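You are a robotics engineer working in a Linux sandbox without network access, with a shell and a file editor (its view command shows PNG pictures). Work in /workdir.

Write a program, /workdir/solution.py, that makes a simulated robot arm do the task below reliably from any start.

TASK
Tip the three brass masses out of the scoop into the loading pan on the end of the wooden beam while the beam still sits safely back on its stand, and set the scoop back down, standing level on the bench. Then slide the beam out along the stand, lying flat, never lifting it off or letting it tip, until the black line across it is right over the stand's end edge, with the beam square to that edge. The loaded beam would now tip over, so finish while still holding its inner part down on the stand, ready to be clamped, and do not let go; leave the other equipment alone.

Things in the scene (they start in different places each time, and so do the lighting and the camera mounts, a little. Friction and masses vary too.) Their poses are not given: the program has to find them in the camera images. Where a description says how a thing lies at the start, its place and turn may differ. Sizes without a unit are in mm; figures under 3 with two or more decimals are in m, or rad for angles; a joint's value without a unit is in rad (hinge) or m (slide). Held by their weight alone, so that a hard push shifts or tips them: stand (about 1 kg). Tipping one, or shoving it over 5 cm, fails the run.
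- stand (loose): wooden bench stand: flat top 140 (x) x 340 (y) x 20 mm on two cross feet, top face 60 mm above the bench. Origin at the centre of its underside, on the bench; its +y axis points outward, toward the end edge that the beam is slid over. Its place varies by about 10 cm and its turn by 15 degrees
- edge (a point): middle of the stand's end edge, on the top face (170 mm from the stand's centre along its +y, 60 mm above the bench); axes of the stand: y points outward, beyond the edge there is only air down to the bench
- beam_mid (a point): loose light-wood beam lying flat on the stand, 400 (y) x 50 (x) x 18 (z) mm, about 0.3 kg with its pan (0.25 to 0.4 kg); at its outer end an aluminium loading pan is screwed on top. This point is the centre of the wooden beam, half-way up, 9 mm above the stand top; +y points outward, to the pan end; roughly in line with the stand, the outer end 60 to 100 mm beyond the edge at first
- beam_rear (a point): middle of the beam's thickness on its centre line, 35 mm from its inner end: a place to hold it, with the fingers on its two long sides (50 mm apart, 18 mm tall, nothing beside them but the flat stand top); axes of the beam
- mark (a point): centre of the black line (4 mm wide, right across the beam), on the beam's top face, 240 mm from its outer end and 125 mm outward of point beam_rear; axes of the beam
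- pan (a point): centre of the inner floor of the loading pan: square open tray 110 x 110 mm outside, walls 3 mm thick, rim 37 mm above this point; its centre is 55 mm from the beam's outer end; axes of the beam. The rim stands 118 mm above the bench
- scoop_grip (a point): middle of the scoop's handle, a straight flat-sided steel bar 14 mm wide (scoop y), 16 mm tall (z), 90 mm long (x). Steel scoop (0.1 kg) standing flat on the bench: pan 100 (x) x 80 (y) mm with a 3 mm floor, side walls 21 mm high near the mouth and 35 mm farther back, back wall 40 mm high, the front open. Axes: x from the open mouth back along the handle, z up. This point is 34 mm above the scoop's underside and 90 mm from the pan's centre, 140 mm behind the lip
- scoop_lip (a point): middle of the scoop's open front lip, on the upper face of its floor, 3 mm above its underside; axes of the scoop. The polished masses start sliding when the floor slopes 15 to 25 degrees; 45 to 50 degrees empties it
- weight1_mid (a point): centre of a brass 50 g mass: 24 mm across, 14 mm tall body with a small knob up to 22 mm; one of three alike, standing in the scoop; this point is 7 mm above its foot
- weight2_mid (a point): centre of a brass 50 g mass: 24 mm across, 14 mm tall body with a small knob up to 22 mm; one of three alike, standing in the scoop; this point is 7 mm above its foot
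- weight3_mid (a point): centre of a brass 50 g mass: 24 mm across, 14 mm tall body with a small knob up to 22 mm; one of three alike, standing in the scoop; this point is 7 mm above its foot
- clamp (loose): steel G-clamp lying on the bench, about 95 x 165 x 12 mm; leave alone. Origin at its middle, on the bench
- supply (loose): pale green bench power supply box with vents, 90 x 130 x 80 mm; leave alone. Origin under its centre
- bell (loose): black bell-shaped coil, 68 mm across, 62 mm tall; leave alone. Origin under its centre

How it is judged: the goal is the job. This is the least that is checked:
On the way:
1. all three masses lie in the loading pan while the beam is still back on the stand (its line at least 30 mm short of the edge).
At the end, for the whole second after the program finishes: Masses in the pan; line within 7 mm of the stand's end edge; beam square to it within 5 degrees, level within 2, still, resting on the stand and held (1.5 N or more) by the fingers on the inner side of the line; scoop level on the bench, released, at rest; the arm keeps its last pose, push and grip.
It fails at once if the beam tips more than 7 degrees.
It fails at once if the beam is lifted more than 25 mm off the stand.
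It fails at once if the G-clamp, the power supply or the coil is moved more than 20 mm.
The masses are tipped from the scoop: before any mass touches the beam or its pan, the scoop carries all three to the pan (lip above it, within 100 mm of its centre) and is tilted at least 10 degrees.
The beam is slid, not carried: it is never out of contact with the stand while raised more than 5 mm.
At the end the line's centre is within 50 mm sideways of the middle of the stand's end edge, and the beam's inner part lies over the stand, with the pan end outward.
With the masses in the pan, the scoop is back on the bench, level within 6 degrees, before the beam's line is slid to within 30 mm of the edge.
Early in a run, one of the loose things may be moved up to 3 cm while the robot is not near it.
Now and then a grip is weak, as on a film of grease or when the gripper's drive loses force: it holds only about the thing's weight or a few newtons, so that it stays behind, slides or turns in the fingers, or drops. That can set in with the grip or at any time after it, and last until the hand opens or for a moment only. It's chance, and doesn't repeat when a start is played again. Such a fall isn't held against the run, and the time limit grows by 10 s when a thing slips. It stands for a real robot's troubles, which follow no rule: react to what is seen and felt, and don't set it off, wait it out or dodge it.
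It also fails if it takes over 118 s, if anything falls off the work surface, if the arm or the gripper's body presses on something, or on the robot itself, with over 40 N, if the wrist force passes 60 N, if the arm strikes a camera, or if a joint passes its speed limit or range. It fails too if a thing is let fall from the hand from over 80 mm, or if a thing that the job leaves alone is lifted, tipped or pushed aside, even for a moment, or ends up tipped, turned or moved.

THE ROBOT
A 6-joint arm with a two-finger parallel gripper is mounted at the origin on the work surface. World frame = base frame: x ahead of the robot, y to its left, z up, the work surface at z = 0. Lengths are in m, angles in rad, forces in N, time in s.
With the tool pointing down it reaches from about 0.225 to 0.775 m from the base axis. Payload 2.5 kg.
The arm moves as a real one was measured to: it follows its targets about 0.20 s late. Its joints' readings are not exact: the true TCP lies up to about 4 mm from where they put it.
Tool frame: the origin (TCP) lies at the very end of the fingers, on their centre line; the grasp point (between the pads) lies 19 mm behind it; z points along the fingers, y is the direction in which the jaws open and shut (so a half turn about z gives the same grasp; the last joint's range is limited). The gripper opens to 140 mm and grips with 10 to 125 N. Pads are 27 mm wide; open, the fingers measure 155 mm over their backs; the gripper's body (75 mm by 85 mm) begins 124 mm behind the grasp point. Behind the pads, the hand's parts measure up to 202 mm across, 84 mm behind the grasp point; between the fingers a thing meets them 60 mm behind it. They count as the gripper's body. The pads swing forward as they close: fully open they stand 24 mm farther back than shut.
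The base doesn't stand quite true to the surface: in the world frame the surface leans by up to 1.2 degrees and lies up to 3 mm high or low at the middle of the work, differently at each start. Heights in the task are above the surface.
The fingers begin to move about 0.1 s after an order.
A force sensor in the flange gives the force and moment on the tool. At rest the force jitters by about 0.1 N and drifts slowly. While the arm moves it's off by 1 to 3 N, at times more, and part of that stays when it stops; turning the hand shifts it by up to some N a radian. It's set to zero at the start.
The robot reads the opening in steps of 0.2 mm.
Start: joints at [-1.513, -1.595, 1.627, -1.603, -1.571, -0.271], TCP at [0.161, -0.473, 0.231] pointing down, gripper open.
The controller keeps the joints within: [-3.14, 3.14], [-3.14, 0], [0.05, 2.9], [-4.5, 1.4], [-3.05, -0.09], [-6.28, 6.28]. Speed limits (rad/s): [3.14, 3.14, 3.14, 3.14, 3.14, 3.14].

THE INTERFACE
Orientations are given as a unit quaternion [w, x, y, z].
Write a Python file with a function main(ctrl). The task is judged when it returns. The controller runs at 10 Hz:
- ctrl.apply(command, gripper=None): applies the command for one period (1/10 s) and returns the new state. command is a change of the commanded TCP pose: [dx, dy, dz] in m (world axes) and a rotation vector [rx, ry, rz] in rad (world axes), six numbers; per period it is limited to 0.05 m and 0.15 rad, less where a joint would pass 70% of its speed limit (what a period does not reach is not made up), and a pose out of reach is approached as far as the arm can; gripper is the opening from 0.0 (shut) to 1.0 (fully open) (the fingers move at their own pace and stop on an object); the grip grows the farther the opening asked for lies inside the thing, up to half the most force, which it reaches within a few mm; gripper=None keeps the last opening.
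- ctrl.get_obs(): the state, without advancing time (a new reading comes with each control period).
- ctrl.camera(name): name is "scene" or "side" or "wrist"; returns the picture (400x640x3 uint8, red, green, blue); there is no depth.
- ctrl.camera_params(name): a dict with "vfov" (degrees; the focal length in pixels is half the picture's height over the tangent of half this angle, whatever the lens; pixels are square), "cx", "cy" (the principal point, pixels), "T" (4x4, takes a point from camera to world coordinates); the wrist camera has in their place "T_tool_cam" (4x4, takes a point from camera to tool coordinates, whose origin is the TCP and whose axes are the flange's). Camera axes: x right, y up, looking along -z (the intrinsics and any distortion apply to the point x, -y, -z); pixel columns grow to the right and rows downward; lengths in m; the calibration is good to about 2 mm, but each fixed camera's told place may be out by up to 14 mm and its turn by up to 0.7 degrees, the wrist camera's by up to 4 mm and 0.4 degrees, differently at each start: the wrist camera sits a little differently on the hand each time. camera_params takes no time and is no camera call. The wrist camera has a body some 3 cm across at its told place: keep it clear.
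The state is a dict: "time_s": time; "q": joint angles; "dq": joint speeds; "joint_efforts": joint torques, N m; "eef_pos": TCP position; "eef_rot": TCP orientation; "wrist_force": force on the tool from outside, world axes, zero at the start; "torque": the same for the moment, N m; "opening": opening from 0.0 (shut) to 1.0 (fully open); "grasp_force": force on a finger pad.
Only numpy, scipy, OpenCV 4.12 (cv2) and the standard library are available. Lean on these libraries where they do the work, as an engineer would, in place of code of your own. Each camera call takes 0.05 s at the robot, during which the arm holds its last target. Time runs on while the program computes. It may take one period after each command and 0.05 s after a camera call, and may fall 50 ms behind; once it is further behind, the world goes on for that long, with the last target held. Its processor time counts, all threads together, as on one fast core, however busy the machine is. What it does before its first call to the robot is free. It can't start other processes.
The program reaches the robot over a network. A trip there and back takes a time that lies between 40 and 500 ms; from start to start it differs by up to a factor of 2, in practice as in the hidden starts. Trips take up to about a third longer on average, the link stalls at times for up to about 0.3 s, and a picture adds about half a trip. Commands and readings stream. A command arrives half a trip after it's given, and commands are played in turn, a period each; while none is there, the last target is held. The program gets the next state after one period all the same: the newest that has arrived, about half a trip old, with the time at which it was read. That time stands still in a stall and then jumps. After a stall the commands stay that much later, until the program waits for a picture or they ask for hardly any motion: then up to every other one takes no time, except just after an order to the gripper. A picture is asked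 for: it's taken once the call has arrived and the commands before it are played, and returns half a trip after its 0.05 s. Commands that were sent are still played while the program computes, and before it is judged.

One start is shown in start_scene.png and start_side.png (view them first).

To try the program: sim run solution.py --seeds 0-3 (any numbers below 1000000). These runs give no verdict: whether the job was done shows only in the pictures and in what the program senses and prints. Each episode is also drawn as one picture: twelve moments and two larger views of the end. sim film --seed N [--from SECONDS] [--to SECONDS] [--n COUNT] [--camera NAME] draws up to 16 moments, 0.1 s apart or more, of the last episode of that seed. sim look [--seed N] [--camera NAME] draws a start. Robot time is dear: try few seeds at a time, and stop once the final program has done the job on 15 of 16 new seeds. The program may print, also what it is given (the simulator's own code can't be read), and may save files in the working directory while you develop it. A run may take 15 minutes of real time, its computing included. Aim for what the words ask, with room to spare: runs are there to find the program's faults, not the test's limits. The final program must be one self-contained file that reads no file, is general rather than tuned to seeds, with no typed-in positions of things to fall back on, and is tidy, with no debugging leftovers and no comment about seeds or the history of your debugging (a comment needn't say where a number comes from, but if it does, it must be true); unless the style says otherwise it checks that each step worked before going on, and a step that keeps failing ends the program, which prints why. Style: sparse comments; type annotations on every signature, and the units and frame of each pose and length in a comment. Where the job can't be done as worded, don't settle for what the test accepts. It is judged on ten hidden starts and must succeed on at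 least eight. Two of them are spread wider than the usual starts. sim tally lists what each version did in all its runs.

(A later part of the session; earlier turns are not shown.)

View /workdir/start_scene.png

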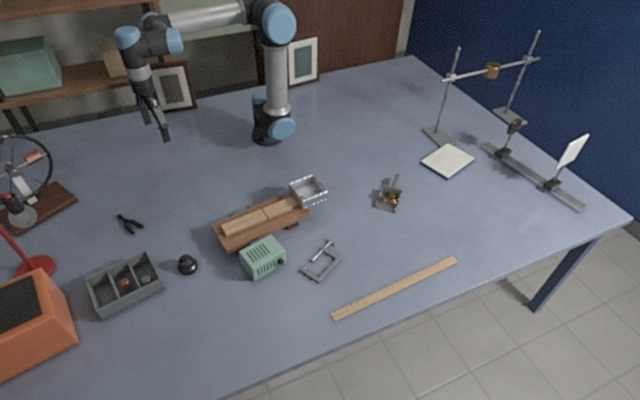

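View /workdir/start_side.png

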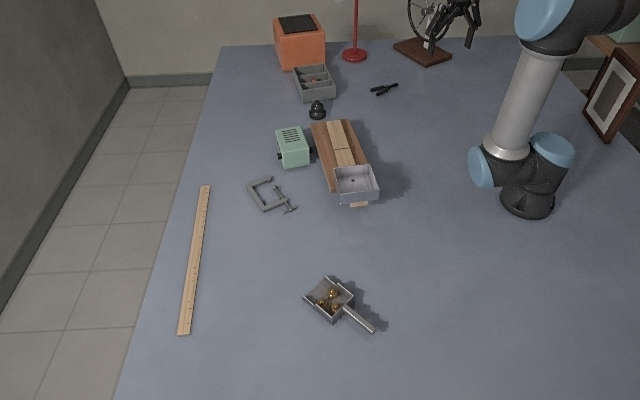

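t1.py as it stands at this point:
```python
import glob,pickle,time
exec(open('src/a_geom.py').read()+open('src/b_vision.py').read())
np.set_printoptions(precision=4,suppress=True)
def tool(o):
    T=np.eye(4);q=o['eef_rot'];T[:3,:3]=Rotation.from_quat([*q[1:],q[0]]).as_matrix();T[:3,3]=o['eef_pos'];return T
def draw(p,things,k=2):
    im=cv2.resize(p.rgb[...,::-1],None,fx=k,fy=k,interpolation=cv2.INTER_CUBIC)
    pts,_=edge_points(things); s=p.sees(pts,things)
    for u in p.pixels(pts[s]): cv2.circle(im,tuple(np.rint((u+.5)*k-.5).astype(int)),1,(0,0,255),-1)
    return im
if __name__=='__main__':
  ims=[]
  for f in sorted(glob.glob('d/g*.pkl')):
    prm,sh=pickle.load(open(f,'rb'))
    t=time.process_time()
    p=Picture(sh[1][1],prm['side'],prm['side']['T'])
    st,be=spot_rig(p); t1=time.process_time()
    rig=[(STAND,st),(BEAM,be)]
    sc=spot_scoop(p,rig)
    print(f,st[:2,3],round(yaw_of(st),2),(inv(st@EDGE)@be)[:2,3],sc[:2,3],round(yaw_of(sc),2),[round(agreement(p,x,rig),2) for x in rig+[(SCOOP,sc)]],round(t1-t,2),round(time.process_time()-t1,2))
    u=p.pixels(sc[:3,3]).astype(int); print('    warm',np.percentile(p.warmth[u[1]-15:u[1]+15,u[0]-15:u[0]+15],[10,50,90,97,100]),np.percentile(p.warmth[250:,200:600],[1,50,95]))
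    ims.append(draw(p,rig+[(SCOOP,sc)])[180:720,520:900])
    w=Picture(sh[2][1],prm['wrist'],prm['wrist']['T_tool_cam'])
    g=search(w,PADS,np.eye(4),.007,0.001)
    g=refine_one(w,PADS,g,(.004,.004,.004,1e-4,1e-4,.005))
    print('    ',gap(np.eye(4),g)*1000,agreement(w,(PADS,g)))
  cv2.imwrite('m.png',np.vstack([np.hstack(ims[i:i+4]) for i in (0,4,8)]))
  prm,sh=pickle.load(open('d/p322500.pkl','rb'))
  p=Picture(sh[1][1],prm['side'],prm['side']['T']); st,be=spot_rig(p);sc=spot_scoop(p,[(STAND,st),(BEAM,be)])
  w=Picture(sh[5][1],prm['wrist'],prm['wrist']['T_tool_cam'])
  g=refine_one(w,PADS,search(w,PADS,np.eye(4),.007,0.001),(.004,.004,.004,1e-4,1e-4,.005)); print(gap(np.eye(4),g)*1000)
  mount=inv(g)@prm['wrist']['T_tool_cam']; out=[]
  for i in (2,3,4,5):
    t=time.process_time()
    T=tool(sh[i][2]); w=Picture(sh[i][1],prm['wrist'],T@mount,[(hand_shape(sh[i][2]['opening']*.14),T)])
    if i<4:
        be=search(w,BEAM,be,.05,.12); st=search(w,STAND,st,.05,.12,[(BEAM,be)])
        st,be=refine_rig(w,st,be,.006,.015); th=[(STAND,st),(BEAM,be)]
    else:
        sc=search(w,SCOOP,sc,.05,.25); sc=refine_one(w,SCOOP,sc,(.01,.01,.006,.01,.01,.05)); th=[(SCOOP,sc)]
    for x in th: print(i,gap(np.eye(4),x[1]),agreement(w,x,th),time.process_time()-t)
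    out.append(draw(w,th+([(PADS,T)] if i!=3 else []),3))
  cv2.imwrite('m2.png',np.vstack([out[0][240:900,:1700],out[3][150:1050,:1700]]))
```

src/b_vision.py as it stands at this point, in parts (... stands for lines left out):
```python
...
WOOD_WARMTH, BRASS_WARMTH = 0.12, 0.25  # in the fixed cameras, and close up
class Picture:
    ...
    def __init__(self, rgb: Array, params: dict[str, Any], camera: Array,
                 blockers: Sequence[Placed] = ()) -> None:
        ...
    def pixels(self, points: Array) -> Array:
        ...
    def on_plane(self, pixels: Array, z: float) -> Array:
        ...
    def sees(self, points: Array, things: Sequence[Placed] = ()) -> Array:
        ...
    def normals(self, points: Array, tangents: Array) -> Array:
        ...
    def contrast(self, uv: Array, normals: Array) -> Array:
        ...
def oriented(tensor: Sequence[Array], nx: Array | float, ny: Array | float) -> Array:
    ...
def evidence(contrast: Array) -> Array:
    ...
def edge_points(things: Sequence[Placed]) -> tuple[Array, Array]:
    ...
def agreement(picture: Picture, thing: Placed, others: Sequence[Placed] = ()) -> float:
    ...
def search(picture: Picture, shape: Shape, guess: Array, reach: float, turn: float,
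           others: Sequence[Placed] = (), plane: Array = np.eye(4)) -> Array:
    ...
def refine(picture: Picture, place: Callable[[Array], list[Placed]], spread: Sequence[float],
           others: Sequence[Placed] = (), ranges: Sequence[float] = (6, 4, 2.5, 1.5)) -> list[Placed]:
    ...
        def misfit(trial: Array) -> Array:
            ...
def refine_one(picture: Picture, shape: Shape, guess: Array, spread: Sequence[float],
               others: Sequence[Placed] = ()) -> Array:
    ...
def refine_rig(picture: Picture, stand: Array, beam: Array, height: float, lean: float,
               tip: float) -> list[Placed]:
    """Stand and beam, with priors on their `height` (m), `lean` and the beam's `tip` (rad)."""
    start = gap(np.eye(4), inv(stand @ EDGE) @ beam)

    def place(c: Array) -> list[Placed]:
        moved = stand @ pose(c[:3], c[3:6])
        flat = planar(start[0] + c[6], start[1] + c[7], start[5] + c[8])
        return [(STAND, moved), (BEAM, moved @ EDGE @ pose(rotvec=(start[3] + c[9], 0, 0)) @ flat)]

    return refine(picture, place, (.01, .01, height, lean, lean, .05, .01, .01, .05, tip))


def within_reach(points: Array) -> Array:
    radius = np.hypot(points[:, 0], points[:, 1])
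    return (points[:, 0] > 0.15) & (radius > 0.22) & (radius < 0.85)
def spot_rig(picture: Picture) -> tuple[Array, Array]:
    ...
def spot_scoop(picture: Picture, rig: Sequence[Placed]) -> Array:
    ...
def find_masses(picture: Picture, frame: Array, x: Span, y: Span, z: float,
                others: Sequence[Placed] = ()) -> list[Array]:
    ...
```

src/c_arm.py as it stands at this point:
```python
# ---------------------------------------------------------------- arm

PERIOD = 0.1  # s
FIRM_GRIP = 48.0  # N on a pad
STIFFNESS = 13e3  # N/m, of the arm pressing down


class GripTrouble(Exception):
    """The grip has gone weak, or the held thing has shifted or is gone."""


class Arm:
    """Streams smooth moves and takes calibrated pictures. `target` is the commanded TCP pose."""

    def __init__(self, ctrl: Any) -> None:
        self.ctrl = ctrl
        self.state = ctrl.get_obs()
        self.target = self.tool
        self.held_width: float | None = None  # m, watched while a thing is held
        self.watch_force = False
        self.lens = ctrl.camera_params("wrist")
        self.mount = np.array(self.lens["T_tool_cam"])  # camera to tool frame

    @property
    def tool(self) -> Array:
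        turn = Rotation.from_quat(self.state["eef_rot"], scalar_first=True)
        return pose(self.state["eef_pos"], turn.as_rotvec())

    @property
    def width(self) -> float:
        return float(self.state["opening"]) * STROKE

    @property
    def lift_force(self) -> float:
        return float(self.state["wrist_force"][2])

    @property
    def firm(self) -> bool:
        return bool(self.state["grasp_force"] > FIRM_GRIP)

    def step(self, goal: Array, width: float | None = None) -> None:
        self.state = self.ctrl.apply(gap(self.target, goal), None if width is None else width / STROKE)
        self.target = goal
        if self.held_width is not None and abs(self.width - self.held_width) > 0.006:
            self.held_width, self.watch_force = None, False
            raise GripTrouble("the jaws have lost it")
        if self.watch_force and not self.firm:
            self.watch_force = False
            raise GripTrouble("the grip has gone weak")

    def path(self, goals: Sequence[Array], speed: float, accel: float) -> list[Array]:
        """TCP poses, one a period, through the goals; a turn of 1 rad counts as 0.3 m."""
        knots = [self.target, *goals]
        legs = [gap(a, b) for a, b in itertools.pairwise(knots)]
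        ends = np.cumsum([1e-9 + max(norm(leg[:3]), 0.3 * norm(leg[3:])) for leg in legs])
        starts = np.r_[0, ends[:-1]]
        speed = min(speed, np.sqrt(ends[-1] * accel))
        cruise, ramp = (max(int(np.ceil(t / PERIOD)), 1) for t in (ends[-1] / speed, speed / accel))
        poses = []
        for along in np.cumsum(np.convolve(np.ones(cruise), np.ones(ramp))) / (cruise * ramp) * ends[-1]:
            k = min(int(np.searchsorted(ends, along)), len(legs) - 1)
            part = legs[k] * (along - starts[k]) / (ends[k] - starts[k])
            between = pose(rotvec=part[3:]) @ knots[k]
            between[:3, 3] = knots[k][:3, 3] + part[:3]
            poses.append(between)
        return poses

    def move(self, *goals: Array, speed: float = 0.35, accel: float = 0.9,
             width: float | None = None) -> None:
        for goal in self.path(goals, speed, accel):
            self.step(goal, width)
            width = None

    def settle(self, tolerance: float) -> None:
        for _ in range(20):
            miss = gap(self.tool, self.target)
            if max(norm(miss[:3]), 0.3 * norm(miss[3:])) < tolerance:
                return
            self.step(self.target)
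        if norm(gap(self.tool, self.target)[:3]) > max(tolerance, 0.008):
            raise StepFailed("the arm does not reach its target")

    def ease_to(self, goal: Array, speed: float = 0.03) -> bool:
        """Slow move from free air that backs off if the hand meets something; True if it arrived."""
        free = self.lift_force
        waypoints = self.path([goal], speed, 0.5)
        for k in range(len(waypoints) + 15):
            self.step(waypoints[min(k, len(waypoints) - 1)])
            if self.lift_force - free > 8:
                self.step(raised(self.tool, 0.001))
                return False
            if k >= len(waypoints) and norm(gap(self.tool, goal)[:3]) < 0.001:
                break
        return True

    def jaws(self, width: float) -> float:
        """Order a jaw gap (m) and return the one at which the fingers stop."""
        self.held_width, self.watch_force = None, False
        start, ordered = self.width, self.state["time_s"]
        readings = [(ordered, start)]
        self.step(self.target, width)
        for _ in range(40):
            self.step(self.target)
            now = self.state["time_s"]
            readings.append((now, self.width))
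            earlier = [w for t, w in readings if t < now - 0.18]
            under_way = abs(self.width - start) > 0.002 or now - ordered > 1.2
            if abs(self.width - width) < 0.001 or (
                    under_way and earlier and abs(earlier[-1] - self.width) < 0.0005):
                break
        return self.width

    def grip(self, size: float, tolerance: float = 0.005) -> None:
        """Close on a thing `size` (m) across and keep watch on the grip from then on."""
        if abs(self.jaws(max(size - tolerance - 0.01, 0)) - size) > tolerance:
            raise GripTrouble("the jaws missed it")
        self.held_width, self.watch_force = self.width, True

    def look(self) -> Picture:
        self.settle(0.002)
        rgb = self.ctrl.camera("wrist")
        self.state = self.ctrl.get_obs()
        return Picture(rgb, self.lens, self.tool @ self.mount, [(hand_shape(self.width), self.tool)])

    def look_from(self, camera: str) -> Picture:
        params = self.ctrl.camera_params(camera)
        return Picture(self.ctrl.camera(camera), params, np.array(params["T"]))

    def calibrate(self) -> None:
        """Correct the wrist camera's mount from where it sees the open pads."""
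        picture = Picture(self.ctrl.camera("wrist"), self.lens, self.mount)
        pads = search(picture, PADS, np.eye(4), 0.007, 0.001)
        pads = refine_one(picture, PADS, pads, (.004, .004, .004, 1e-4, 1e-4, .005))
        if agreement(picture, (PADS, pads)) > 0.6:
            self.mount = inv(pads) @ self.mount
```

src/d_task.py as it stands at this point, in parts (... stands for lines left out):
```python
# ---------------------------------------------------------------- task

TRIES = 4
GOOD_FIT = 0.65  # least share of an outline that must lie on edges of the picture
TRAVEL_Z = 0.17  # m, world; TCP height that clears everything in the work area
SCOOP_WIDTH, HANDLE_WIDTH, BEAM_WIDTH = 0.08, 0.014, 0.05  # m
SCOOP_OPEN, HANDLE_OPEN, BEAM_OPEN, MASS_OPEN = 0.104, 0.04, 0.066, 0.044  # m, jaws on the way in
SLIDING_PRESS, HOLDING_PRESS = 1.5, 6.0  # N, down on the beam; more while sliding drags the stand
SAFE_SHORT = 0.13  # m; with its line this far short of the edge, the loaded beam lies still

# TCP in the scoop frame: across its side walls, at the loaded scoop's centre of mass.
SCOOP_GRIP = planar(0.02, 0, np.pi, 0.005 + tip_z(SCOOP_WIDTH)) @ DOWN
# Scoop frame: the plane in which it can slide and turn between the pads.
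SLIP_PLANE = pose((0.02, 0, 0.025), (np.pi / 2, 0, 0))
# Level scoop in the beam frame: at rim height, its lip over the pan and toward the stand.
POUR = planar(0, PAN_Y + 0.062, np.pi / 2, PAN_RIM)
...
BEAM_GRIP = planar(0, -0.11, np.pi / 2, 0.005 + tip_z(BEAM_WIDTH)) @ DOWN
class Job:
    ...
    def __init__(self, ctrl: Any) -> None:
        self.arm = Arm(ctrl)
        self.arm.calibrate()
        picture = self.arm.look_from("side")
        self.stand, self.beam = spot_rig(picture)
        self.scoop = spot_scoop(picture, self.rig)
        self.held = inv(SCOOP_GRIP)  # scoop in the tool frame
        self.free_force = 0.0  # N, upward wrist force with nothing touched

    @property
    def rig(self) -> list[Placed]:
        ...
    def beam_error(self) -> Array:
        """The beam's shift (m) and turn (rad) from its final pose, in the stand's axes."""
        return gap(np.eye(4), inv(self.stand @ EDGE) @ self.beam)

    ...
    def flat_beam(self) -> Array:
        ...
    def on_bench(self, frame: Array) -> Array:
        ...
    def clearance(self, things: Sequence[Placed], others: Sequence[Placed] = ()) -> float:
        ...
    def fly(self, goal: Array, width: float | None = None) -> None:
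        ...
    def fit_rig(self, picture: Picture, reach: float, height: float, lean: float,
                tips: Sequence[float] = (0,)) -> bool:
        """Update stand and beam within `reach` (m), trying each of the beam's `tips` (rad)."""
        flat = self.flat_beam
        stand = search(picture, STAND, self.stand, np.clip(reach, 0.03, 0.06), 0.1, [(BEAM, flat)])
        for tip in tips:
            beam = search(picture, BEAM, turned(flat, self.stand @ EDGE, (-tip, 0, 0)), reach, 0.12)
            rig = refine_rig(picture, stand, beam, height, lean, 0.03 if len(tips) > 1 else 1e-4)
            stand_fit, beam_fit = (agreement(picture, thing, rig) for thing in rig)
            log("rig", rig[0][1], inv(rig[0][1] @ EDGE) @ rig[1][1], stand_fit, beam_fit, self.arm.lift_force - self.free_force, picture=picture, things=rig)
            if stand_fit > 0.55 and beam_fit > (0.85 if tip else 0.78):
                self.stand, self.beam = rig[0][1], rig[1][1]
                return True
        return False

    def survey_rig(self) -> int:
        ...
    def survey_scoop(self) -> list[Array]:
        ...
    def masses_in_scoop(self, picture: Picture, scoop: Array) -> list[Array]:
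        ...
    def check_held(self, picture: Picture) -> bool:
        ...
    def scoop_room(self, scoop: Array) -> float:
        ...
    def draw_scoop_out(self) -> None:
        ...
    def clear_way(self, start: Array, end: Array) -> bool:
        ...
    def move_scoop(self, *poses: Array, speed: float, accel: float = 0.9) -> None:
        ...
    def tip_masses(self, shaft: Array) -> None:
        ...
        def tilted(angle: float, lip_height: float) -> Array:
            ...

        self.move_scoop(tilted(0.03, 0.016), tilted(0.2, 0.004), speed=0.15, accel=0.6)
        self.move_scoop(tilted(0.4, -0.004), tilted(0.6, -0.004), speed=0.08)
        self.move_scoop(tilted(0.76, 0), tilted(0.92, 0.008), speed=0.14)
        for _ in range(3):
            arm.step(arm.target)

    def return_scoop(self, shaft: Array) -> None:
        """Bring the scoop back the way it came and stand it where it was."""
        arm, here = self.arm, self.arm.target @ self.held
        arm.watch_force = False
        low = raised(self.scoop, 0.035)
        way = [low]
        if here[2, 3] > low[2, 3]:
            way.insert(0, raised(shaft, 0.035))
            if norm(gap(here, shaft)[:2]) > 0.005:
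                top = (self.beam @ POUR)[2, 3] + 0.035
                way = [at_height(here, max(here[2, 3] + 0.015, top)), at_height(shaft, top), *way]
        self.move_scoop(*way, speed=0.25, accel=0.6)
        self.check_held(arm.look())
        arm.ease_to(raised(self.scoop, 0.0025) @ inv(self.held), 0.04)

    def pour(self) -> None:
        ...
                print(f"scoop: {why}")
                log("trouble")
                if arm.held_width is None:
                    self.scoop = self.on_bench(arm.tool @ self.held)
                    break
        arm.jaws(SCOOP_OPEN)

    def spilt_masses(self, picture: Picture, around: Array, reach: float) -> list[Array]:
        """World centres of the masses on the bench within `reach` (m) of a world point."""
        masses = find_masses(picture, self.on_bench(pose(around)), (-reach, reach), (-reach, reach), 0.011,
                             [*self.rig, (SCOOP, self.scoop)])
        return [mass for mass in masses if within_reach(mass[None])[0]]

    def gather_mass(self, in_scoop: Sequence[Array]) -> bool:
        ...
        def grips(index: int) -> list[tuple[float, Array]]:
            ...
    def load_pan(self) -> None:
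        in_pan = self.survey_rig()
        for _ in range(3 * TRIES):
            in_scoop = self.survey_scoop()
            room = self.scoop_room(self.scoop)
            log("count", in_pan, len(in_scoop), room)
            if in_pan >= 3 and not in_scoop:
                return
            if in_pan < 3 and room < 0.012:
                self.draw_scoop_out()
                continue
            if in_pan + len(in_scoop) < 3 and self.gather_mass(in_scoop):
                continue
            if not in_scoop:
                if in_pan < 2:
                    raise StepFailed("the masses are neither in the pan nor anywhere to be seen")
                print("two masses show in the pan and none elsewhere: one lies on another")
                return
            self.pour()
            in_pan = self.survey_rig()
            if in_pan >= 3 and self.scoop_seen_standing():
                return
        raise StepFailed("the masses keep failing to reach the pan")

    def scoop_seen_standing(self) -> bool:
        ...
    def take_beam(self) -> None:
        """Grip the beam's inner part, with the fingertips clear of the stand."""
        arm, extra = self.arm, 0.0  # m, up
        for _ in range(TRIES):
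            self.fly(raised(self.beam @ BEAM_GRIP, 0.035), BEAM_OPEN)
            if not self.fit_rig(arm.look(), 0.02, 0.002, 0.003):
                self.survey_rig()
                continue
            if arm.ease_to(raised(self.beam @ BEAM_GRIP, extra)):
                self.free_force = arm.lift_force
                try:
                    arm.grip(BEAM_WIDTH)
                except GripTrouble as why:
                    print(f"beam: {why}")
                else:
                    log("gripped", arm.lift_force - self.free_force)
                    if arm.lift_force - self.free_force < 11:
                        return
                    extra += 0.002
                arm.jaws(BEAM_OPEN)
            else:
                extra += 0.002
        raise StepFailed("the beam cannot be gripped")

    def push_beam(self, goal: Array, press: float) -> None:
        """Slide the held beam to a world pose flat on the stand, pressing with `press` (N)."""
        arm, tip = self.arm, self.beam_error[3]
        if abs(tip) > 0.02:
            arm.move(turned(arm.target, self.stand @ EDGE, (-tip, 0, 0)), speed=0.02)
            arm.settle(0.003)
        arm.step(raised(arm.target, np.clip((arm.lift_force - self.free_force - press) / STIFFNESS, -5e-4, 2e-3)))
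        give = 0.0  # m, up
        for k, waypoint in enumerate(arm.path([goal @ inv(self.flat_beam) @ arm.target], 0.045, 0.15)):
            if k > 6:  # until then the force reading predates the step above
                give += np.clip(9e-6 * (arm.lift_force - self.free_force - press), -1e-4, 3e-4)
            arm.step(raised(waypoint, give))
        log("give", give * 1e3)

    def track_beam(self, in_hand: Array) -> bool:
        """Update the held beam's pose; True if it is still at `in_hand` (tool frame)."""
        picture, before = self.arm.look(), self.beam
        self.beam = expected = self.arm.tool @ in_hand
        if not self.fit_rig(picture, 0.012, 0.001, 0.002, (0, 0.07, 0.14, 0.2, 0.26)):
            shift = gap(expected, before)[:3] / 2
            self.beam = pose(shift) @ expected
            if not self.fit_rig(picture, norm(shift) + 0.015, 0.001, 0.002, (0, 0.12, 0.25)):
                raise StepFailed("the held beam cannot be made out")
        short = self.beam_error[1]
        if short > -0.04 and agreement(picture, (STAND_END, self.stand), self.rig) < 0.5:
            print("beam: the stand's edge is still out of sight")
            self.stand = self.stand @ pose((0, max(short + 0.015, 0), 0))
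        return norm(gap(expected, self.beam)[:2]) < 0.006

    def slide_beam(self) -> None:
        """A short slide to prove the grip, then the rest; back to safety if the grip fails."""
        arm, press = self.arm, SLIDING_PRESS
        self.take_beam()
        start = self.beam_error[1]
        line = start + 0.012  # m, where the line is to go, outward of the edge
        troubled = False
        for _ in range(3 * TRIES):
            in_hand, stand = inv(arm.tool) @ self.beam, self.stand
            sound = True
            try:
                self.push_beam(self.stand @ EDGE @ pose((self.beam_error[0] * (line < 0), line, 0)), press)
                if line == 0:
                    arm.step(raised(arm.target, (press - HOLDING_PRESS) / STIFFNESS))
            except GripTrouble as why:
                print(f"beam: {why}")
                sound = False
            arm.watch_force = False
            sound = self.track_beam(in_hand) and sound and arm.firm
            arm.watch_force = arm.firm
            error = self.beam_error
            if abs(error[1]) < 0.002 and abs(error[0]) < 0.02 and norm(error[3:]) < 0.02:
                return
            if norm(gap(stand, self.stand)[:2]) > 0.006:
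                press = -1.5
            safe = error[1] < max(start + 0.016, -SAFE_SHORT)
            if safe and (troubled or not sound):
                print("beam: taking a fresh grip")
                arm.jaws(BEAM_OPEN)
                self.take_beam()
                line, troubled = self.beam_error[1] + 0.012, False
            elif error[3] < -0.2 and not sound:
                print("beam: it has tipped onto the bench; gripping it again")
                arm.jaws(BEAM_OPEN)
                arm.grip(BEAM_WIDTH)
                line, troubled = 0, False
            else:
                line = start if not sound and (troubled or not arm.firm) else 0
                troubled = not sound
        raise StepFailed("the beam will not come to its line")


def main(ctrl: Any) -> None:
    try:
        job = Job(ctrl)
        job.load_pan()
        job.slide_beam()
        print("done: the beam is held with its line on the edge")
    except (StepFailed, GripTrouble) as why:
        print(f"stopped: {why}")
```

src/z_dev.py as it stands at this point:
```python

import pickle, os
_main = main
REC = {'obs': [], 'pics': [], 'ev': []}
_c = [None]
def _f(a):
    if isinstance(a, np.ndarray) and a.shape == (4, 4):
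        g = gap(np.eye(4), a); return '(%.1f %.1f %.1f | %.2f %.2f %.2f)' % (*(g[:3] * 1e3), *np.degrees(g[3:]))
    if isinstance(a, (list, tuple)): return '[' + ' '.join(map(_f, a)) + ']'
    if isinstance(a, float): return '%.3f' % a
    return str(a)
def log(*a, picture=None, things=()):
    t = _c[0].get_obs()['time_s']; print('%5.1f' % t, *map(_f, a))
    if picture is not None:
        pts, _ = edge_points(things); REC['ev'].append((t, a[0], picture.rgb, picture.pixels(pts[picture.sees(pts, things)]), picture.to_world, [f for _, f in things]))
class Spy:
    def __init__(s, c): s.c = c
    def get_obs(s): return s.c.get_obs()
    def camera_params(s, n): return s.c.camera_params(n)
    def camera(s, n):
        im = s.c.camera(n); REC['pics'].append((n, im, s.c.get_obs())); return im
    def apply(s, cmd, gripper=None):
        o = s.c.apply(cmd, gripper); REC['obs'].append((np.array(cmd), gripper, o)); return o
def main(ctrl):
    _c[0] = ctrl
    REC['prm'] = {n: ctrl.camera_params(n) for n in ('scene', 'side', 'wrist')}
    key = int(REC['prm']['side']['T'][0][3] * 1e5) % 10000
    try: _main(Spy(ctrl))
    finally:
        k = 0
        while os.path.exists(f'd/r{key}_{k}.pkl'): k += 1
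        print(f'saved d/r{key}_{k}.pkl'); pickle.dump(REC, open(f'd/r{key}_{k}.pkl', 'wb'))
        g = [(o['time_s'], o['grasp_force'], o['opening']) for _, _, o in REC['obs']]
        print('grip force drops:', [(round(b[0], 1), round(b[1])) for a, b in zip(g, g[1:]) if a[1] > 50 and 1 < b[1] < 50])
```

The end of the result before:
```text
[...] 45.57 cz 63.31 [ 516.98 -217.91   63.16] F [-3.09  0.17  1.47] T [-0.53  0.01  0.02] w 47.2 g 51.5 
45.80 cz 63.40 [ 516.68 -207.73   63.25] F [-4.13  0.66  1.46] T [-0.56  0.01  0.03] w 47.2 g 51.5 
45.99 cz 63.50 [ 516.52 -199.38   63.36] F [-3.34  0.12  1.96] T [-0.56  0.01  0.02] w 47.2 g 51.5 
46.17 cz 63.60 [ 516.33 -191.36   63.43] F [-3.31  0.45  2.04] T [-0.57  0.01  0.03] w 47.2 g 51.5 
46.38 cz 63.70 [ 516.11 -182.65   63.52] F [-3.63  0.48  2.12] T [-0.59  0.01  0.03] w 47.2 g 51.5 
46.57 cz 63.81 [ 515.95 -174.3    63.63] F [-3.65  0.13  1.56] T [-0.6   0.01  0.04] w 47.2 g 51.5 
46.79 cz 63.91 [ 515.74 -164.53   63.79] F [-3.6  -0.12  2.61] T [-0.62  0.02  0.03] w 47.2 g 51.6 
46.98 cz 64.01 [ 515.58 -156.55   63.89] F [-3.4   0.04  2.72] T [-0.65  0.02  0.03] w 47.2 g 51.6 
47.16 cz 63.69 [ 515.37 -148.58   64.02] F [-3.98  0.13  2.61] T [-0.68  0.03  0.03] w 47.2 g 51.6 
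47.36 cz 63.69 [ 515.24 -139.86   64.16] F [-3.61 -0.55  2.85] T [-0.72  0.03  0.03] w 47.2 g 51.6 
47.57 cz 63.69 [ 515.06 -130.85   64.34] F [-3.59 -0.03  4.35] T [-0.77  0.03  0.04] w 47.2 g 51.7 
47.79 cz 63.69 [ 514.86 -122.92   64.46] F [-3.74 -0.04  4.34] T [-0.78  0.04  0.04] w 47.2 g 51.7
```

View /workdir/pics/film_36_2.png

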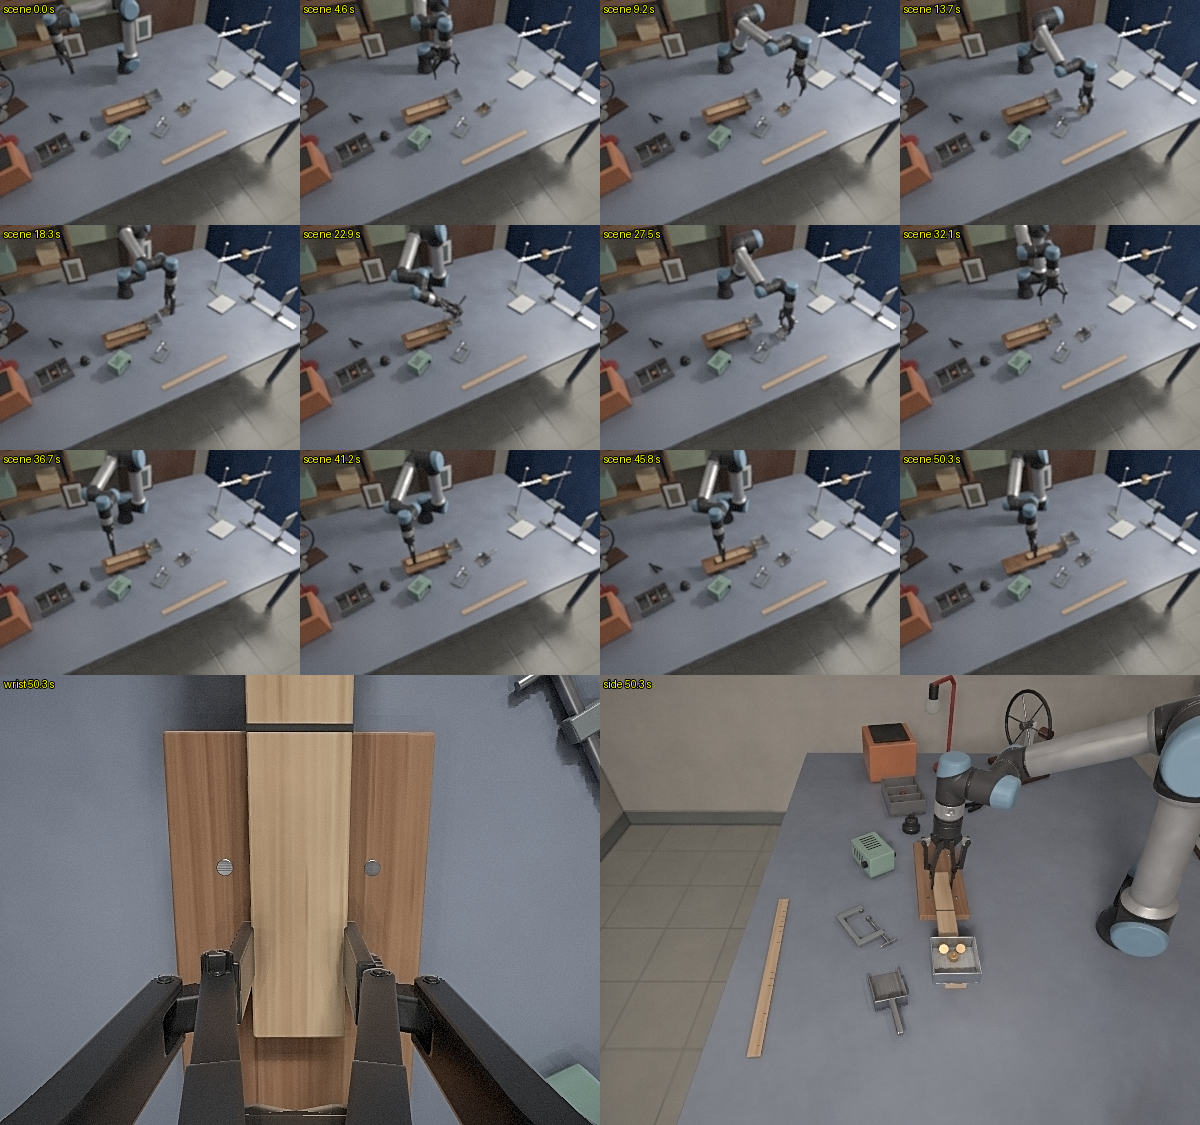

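```bash
cd /workdir; python3 - <<'E'
s=open('src/b_vision.py').read()
s=s.replace("flat = planar(start[0] + c[6], start[1] + c[7], start[5] + c[8])","flat = planar(start[0] + c[6], start[1] + c[7], start[5] + c[8], c[10])")
s=s.replace(".01, .01, .05, tip))",".01, .01, .05, tip, .002))")
open('src/b_vision.py','w').write(s)
E
cat > t4.py <<'E'
from t1 import *
def pics(f,name):
    R=pickle.load(open(f,'rb'))
    for t,n,rgb,uv,cam,fr in R['ev']:
        if n!=name: continue
        o=[o for nn,im,o in R['pics'] if im is rgb][0]
        yield t,o,Picture(rgb,R['prm']['wrist'],cam@np.diag([1,-1,-1,1]),[(hand_shape(o['opening']*.14),tool(o))]),fr
if __name__=='__main__':
 for f in ('d/r5206_2.pkl','d/r6591_1.pkl','d/r4689_0.pkl','d/r6591_2.pkl','d/r4689_1.pkl','d/r1410_0.pkl'):
  print(f)
  for t,o,p,(st,be) in pics(f,'rig'):
    e=st@EDGE; be=e@at_height(levelled(inv(e)@be),0)
    rig=refine_rig(p,st,be,.004,.003,.03 if o['grasp_force']>1 else 1e-4)
    g=gap(np.eye(4),inv(rig[0][1]@EDGE)@rig[1][1])
    print(round(t,1),'dz stand %.1f beam %.1f'%((inv(st)@rig[0][1])[2,3]*1e3,(inv(e)@rig[1][1])[2,3]*1e3),g[:3]*1e3,np.degrees(g[3:]),[round(agreement(p,x,rig),2) for x in rig])
E
python3 t4.py
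```

```text
d/r5206_2.pkl
4.8 dz stand -1.0 beam 0.3 [   8.618  -142.8313    1.3246] [-0.      0.      1.5942] [0.93, 0.94]
8.5 dz stand -0.1 beam 0.1 [   8.8152 -142.7671    0.2354] [-0.0001  0.      1.5934] [0.92, 0.98]
16.1 dz stand 0.1 beam -0.7 [   8.7617 -137.1569   -0.7965] [ 0.    -0.     1.503] [0.9, 0.98]
22.7 dz stand 0.2 beam -0.8 [   8.7718 -137.2633   -0.9648] [ 0.     -0.      1.4974] [0.89, 0.98]
d/r6591_1.pkl
5.8 dz stand -2.4 beam 0.5 [  -4.5274 -161.7504    2.8806] [-0.0001 -0.     -0.4272] [0.93, 0.96]
9.7 dz stand -0.6 beam 3.1 [  -4.6226 -160.9598    3.6834] [-0.0002 -0.     -0.6771] [0.95, 0.98]
16.6 dz stand -0.5 beam 1.6 [  -4.6096 -163.8005    2.0985] [-0.0001 -0.     -0.3868] [0.91, 0.99]
22.4 dz stand -0.6 beam 1.9 [  -4.7647 -167.5632    2.4128] [-0.0001 -0.     -0.5479] [0.89, 0.99]
d/r4689_0.pkl
5.4 dz stand -0.5 beam 0.1 [   0.3356 -150.9246    0.5397] [-0.     -0.     -3.0781] [0.93, 0.92]
9.2 dz stand 0.1 beam -0.4 [   0.2923 -151.0351   -0.422 ] [-0.    -0.    -3.022] [0.94, 0.99]
17.5 dz stand 0.1 beam -0.3 [   0.2838 -154.8904   -0.42  ] [ 0.      0.     -3.0984] [0.92, 0.99]
24.2 dz stand 0.2 beam -0.2 [   0.2891 -156.803    -0.395 ] [ 0.      0.     -3.0717] [0.89, 0.99]
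d/r6591_2.pkl
5.7 dz stand -2.4 beam 0.5 [  -4.5382 -161.7315    2.9124] [-0.0001 -0.     -0.4072] [0.94, 0.96]
52.7 dz stand -3.6 beam 0.4 [  -4.3185 -161.9323    4.0181] [-0.0001 -0.     -0.7154] [0.92, 0.96]
57.4 dz stand -0.7 beam 2.7 [  -4.7759 -162.1339    3.3978] [-0.0001 -0.     -0.8164] [0.95, 0.98]
62.7 dz stand -0.1 beam 1.9 [  -5.0291 -150.1708    2.0807] [-0.7631  0.0006  0.0857] [0.92, 0.98]
68.2 dz stand -0.1 beam 1.0 [-0.4013 -3.0935  1.1194] [-1.1113 -0.0001 -0.0144] [0.93, 0.97]
71.5 dz stand -0.1 beam 0.7 [ 0.3069 -1.3721  0.8317] [-1.1495  0.0007  0.07  ] [0.94, 0.97]
77.3 dz stand -0.2 beam 0.7 [ 1.136  -1.2721  0.8948] [-1.2807 -0.001  -0.0851] [0.94, 0.97]
d/r4689_1.pkl
5.4 dz stand -0.5 beam 0.1 [   0.3527 -150.739     0.5983] [-0.     -0.     -3.0862] [0.93, 0.92]
33.6 dz stand -0.1 beam 0.1 [   0.2861 -151.3402    0.1559] [-0.     -0.     -3.0631] [0.91, 0.91]
38.1 dz stand 0.1 beam -0.2 [   0.2944 -151.3574   -0.3091] [-0.    -0.    -3.054] [0.91, 0.99]
43.5 dz stand -0.0 beam -0.2 [   0.7148 -139.6249   -0.0952] [-0.2697 -0.0006 -0.2619] [0.91, 0.97]
48.8 dz stand 0.1 beam -0.3 [ 0.1929 -1.956  -0.3455] [-0.4184  0.0005  0.1389] [0.94, 0.97]
d/r1410_0.pkl
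4.0 dz stand -0.8 beam 0.5 [ -11.6241 -162.4721    1.2923] [-0.     -0.     -2.2766] [0.91, 0.96]
27.5 dz stand -0.6 beam 0.8 [ -11.3218 -162.6458    1.423 ] [-0.0001 -0.     -2.3544] [0.91, 0.95]
54.4 dz stand -1.0 beam 0.7 [ -11.2483 -162.2719    1.6196] [ 0.      0.     -2.3424] [0.91, 0.95]
58.3 dz stand -0.6 beam 0.9 [ -11.164  -162.326     1.5015] [-0.0001 -0.     -2.4561] [0.94, 0.98]
62.6 dz stand -0.2 beam 0.9 [ -11.2298 -150.1385    1.0551] [-0.4038 -0.0001 -0.033 ] [0.91, 0.96]
67.5 dz stand -0.1 beam 0.4 [-0.3569 -1.6871  0.5318] [-0.5606  0.0011  0.2235] [0.93, 0.95]
```

```bash
cd /workdir; python3 - <<'E'
s=open('src/c_arm.py').read()
s=s.replace("FIRM_GRIP = 48.0","FIRM_GRIP = 57.0")
s=s.replace('''            if self.lift_force - free > 8:
                self.step(raised(self.tool, 0.001))
''','''            if self.lift_force - free > 8:
                self.step(raised(self.tool, back_off))
''').replace("def ease_to(self, goal: Array, speed: float = 0.03) -> bool:","def ease_to(self, goal: Array, speed: float = 0.03, back_off: float = 0.001) -> bool:")
s=s.replace('Slow move from free air that backs off if the hand meets something; True if it arrived.','Slow move that backs off (m, up) if the hand meets something; True if it arrived.')
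open('src/c_arm.py','w').write(s)

s=open('src/d_task.py').read()
s=s.replace("SLIDING_PRESS, HOLDING_PRESS = 1.5, 6.0  # N, down on the beam; more while sliding drags the stand",
"SLIDING_PRESS = 1.5  # N, down on the beam; much more would drag the stand along\nPROVING_PRESS, HOLDING_PRESS = 11.0, 7.0  # N, down on the beam at rest")
s=s.replace('''        self.free_force = 0.0  # N, upward wrist force with nothing touched
''','''        self.free_force = 0.0  # N, upward wrist force with nothing touched
        self.flat_tip = 0.0  # rad, the tip that the camera reads for a beam lying flat
''')
s=s.replace('''        return gap(np.eye(4), inv(self.stand @ EDGE) @ self.beam)
''','''        return gap(np.eye(4), inv(self.stand @ EDGE) @ self.beam) - (0, 0, 0, self.flat_tip, 0, 0)

    @property
    def press(self) -> float:
        return self.arm.lift_force - self.free_force
''')
s=s.replace("self.arm.lift_force - self.free_force, picture","self.press, picture")
# scoop
s=s.replace('''    def return_scoop(self, shaft: Array) -> None:
        """Bring the scoop back the way it came and stand it where it was."""''','''    def return_scoop(self, shaft: Array, speed: float) -> None:
        """Bring the scoop back the way it came and stand it where it was."""''')
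s=s.replace("self.move_scoop(*way, speed=0.25, accel=0.6)","self.move_scoop(*way, speed=speed, accel=2.5 * speed)")
a=s.index("    def pour("); b=s.index("    def spilt_masses")
s=s[:a]+'''    def pour(self) -> bool:
        """One try at tipping the masses and setting the scoop down; True if it got up to the pan."""
        arm = self.arm
        shaft = self.on_bench(self.beam @ pose((0, 0.085, 0)) @ POUR)
        if not self.clear_way(raised(self.scoop, 0.02), raised(shaft, 0.02)):
            shaft = self.scoop
        self.fly(raised(self.scoop @ SCOOP_GRIP, 0.05), SCOOP_OPEN)
        arm.settle(0.03)
        if not arm.ease_to(self.scoop @ SCOOP_GRIP, 0.05):
            print("scoop: the fingers met something on the way down")
            return False
        speed = 0.28
        try:
            self.tip_masses(shaft)
        except GripTrouble as why:
            print(f"scoop: {why}")
            log("trouble")
            speed = 0.16
        reached = (arm.target @ self.held)[2, 3] > self.beam[2, 3]
        try:
            if arm.held_width is None:
                raise GripTrouble("it is not in the hand")
            self.return_scoop(shaft, speed)
        except GripTrouble as why:
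            print(f"scoop: {why}")
            self.scoop = self.on_bench(arm.tool @ self.held)
        arm.jaws(SCOOP_OPEN)
        return reached

'''+s[b:]
s=s.replace('''            self.pour()
            in_pan = self.survey_rig()
            if in_pan >= 3 and self.scoop_seen_standing():
                return
''','''            if self.pour():
                in_pan = self.survey_rig()
                if in_pan >= 3 and self.scoop_seen_standing():
                    return
''')
s=s.replace('''                    log("gripped", arm.lift_force - self.free_force)
                    if arm.lift_force - self.free_force < 11:''','''                    log("gripped", self.press)
                    if self.press < 12:''')
a=s.index("    def push_beam"); b=s.index("    def track_beam")
s=s[:a]+'''    def lean_on_beam(self, press: float) -> None:
        """One step toward pressing the beam down with `press` (N)."""
        self.arm.step(raised(self.arm.target, np.clip((self.press - press) / STIFFNESS, -0.001, 0.002)))

    def push_beam(self, line: float, press: float) -> None:
        """Slide the beam until its line is `line` (m) outward of the edge, pressing with `press` (N)."""
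        arm, error, edge = self.arm, self.beam_error, self.stand @ EDGE
        if error[3] < -TIPPED and not arm.ease_to(turned(arm.target, edge, (-error[3], 0, 0)), 0.015, 0):
            arm.settle(0.001)
        self.lean_on_beam(press)
        goal = edge @ pose((error[0] if line else 0, line, 0))
        give = 0.0  # m, up
        for k, waypoint in enumerate(arm.path([goal @ inv(self.flat_beam) @ arm.target], 0.05, 0.15)):
            if k > 6:  # until then the force reading predates the lean
                give += np.clip(9e-6 * (self.press - press), -1e-4, 3e-4)
            arm.step(raised(waypoint, give))
        log("give", give * 1e3)

'''+s[b:]
s=s.replace("SAFE_SHORT = 0.13","TIPPED = 0.02  # rad\nSAFE_SHORT = 0.13")
a=s.index("    def slide_beam"); b=s.index("def main")
s=s[:a]+'''    def slide_beam(self) -> None:
        """A short slide to prove the grip, then the rest; back to safety if the grip fails."""
        arm, sliding = self.arm, SLIDING_PRESS
        self.take_beam()
        start = min(self.beam_error[1], -SAFE_SHORT - PROVING_SLIDE)
        line = start + PROVING_SLIDE  # m, where the line is to go, outward of the edge
        troubled = False
        for _ in range(3 * TRIES):
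            in_hand, stand = inv(arm.tool) @ self.beam, self.stand
            sound = True
            try:
                self.push_beam(line, sliding)
                arm.step(raised(arm.target, (sliding - (PROVING_PRESS if line else HOLDING_PRESS)) / STIFFNESS))
            except GripTrouble as why:
                print(f"beam: {why}")
                sound = False
            arm.watch_force = False
            sound = self.track_beam(in_hand) and sound and arm.firm
            arm.watch_force = arm.firm
            error = self.beam_error
            if abs(error[1]) < 0.0025 and abs(error[0]) < 0.02 and abs(error[5]) < 0.03 and error[3] > -TIPPED:
                if self.press < HOLDING_PRESS / 2:
                    self.lean_on_beam(HOLDING_PRESS)
                return
            if norm(gap(stand, self.stand)[:2]) > 0.006 and sound:
                sliding = -1.0
            if error[1] < -SAFE_SHORT + 0.005:
                self.flat_tip = float(np.clip(self.flat_tip + error[3], -0.02, 0.02))
                if troubled or not sound or not self.grip_bears():
                    print("beam: taking a fresh grip")
                    arm.jaws(BEAM_OPEN)
                    self.take_beam()
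                    line, troubled = start + PROVING_SLIDE, False
                    continue
            if error[3] < -0.2 and not sound:
                print("beam: it has tipped onto the bench; gripping it again")
                arm.jaws(BEAM_OPEN)
                arm.grip(BEAM_WIDTH)
                sound = True
            line = start if not sound and (troubled or not arm.firm) else 0
            troubled = not sound
        raise StepFailed("the beam will not come to its line")

    def grip_bears(self) -> bool:
        """Whether the grip passes on more downward force than the overhanging beam will need."""
        if self.press < HOLDING_PRESS:
            self.lean_on_beam(PROVING_PRESS)
            self.arm.watch_force = False
            self.arm.look()
        return self.press > HOLDING_PRESS and self.arm.firm


'''+s[b:]
s=s.replace("SAFE_SHORT = 0.13 ","PROVING_SLIDE = 0.01  # m\nSAFE_SHORT = 0.13 ")
open('src/d_task.py','w').write(s)
s=open('src/z_dev.py').read()
s=s.replace("a[1] > 50 and 1 < b[1] < 50","a[1] > 57 and 1 < b[1] < 57 and b[2] - a[2] < 0.02")
open('src/z_dev.py','w').write(s)
E
cat src/[a-d]_*.py src/z_dev.py > dev.py; sim run dev.py --seeds 4-7
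```

```text
seed 4: ran (42.03 s, 0.99 s of it while the program computed)
  peaks (forces smoothed over 0.04 s; joint_speed as a share of its limit): {'wrist_N': 11.33, 'joint_speed': 0.48}
  printed:
      4.5 rig (441.4 -30.6 1.5 | 0.17 -0.01 1.38) (1.0 -164.9 0.8 | -0.00 -0.00 -2.30) 0.907 0.933 -0.101
      7.3 scoop (636.6 198.5 0.7 | 0.11 -0.15 101.55) (200.7 224.3 -1.5 | -0.01 0.00 100.17) 0.867
      7.3 count 0 3 0.047
     12.4 held (-1.0 -0.4 0.8 | -0.00 0.74 0.14) 0.920 0.003
     15.5 held (-1.2 -0.4 1.5 | 0.09 0.52 0.14) 0.872 0.003
     15.6 pan (3.6 1.5 -0.1 | -0.00 -0.00 0.45) 0.872
     22.1 held (-1.0 -0.3 1.0 | 0.15 0.40 0.13) 0.909 0.003
     27.9 rig (441.2 -30.5 1.9 | 0.21 0.22 1.35) (0.9 -164.7 1.4 | -0.00 -0.00 -2.23) 0.905 0.931 0.260
     28.4 standing 0.642
     31.5 rig (441.8 -35.2 1.3 | 0.15 0.23 1.39) (0.6 -164.1 1.4 | -0.00 -0.00 -2.30) 0.920 0.970 -0.064
     34.1 gripped 8.322
     34.7 give 0.000
     35.8 rig (441.7 -35.3 1.3 | 0.14 0.23 1.42) (0.9 -154.6 0.8 | -0.55 -0.00 -0.13) 0.878 0.944 8.861
     39.4 give -0.247
     40.6 rig (441.6 -33.3 1.7 | 0.14 0.24 1.31) (-0.5 -1.8 -0.8 | -1.06 0.00 0.24) 0.917 0.935 4.044
    done: the beam is held with its line on the edge
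    saved d/r7719_0.pkl
    grip force drops: []
seed 5: ran (47.57 s, 1.3 s of it while the program computed)
  peaks (forces smoothed over 0.04 s; joint_speed as a share of its limit): {'wrist_N': 11.21, 'joint_speed': 0.5}
  printed:
      5.0 rig (457.6 -38.5 -5.6 | 1.13 -0.76 4.28) (-12.5 -163.5 2.9 | -0.00 -0.00 -3.24) 0.927 0.933 0.055
      8.1 scoop (597.3 344.2 5.3 | 0.15 -1.55 104.59) (168.0 371.4 1.4 | -0.01 0.01 100.32) 0.836
      8.1 count 0 3 0.111
     13.7 held (-0.4 -0.1 -0.1 | -0.03 0.84 -0.04) 0.898 0.003
     16.9 held (-0.3 -0.1 0.2 | -0.03 0.10 -0.03) 0.878 0.003
     17.0 pan (-0.5 1.2 0.3 | -0.00 -0.00 -0.20) 0.852
     24.4 held (-0.3 -0.0 0.3 | 0.05 -0.58 -0.11) 0.898 0.003
     30.6 rig (458.0 -38.5 -5.5 | 1.18 -1.14 4.29) (-12.3 -163.7 3.1 | -0.00 -0.00 -3.32) 0.921 0.940 0.052
     31.1 standing 0.808
     34.6 rig (458.4 -41.3 -5.9 | 1.15 -1.12 4.22) (-12.9 -163.3 3.6 | -0.00 -0.00 -3.16) 0.938 0.988 0.239
     37.5 gripped 7.895
     38.3 give 0.000
     39.6 rig (458.3 -41.7 -6.1 | 1.15 -1.11 4.22) (-12.5 -153.5 2.6 | -0.74 -0.00 -0.05) 0.899 0.986 8.678
     43.1 give -0.212
     44.4 rig (457.5 -38.9 -5.4 | 1.17 -1.11 4.03) (0.0 -2.7 1.2 | -0.95 0.00 0.22) 0.939 0.985 4.897
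     44.8 give 0.000
     46.1 rig (457.4 -38.9 -5.3 | 1.18 -1.10 3.97) (0.0 -0.1 1.1 | -0.89 0.00 0.06) 0.937 0.985 5.527
    done: the beam is held with its line on the edge
    saved d/r3051_0.pkl
    grip force drops: []
seed 6: ran (55.66 s, 1.22 s of it while the program computed)
  peaks (forces smoothed over 0.04 s; joint_speed as a share of its limit): {'wrist_N': 10.23, 'joint_speed': 0.41}
  printed:
      4.9 rig (598.3 -246.5 -1.5 | 0.39 0.12 5.54) (11.3 -153.1 2.6 | -0.00 -0.00 -1.08) 0.923 0.941 -0.141
      8.2 scoop (584.2 261.8 2.7 | 0.32 -0.39 137.64) (34.9 507.3 0.7 | -0.02 0.01 132.10) 0.883
      8.2 count 0 3 0.187
     14.2 held (-0.7 0.2 1.6 | 0.10 0.71 -0.02) 0.912 0.003
     18.1 held (-0.4 0.4 0.8 | 0.22 0.46 -0.02) 0.868 0.003
     18.2 pan (2.4 1.6 -0.2 | -0.00 -0.00 0.12) 0.860
     25.9 held (-0.8 0.2 1.5 | 0.21 0.84 0.05) 0.920 0.003
     32.2 rig (598.1 -246.9 -1.8 | 0.26 0.38 5.54) (11.1 -153.2 3.1 | -0.00 -0.00 -1.16) 0.922 0.954 -0.067
     32.9 standing 0.731
     36.4 rig (597.7 -248.7 -0.4 | 0.25 0.38 5.58) (11.1 -154.1 2.5 | -0.00 -0.00 -1.20) 0.943 0.986 0.169
     39.6 gripped 0.818
    beam: the grip has gone weak
     40.5 rig (597.7 -248.9 -0.3 | 0.26 0.38 5.56) (11.2 -153.9 1.6 | -0.26 -0.00 -1.11) 0.942 0.978 3.963
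    beam: taking a fresh grip
     43.2 rig (597.8 -248.6 -0.2 | 0.27 0.38 5.57) (11.2 -154.3 2.3 | -0.00 -0.00 -1.14) 0.943 0.986 -0.607
     46.3 gripped 4.813
     46.9 give 0.000
     48.5 rig (597.8 -248.6 -0.2 | 0.28 0.38 5.53) (11.3 -144.7 1.4 | -0.24 0.00 0.11) 0.912 0.973 6.853
     52.6 give 0.230
     54.2 rig (599.0 -247.3 -0.3 | 0.29 0.38 5.93) (0.0 -1.0 1.0 | -0.39 -0.00 -0.50) 0.928 0.954 5.713
    done: the beam is held with its line on the edge
    saved d/r6110_0.pkl
    grip force drops: [(39.3, 36)]
seed 7: ran (43.28 s, 1.08 s of it while the program computed)
  peaks (forces smoothed over 0.04 s; joint_speed as a share of its limit): {'wrist_N': 9.16, 'joint_speed': 0.49}
  printed:
      4.9 rig (572.9 -67.2 -1.9 | 0.99 -0.68 3.60) (-3.5 -144.6 1.1 | 0.00 -0.00 2.21) 0.934 0.944 0.112
      7.7 scoop (600.3 317.4 5.1 | -0.09 -1.45 121.83) (51.5 382.2 -0.1 | -0.00 0.00 118.24) 0.884
      7.7 count 0 3 0.053
     13.3 held (-1.2 -0.3 2.0 | -0.18 -0.00 0.31) 0.925 0.003
     16.3 held (-1.3 -0.4 2.2 | -0.24 0.13 0.37) 0.869 0.003
     16.4 pan (0.1 0.6 0.8 | 0.01 -0.00 -0.48) 0.743
     23.6 held (-1.2 -0.3 1.7 | -0.21 0.36 0.22) 0.919 0.003
     29.1 rig (573.0 -67.3 -1.9 | 1.01 -0.83 3.58) (-3.4 -144.8 1.7 | -0.00 0.00 2.02) 0.933 0.944 -0.118
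     29.6 standing 0.700
     33.0 rig (572.9 -69.2 -1.3 | 0.97 -0.83 3.58) (-3.7 -145.6 0.8 | -0.00 0.00 2.05) 0.902 0.984 0.106
     35.5 gripped 5.496
     36.2 give 0.000
     37.3 rig (572.6 -69.2 -1.4 | 0.96 -0.84 3.62) (-3.4 -136.0 0.1 | -0.36 0.00 0.15) 0.958 0.985 8.435
     40.5 give 0.152
     41.8 rig (573.5 -67.9 -1.4 | 0.95 -0.84 3.64) (-0.8 -0.9 -0.6 | -0.78 -0.00 -0.17) 0.941 0.983 5.127
    done: the beam is held with its line on the edge
    saved d/r2308_0.pkl
    grip force drops: [(25.5, 39)]
seed 4 drawn, picture: /workdir/pics/film_40_4.png
seed 5 drawn, picture: /workdir/pics/film_40_5.png
seed 6 drawn, picture: /workdir/pics/film_40_6.png
seed 7 drawn, picture: /workdir/pics/film_40_7.png
4 run
```

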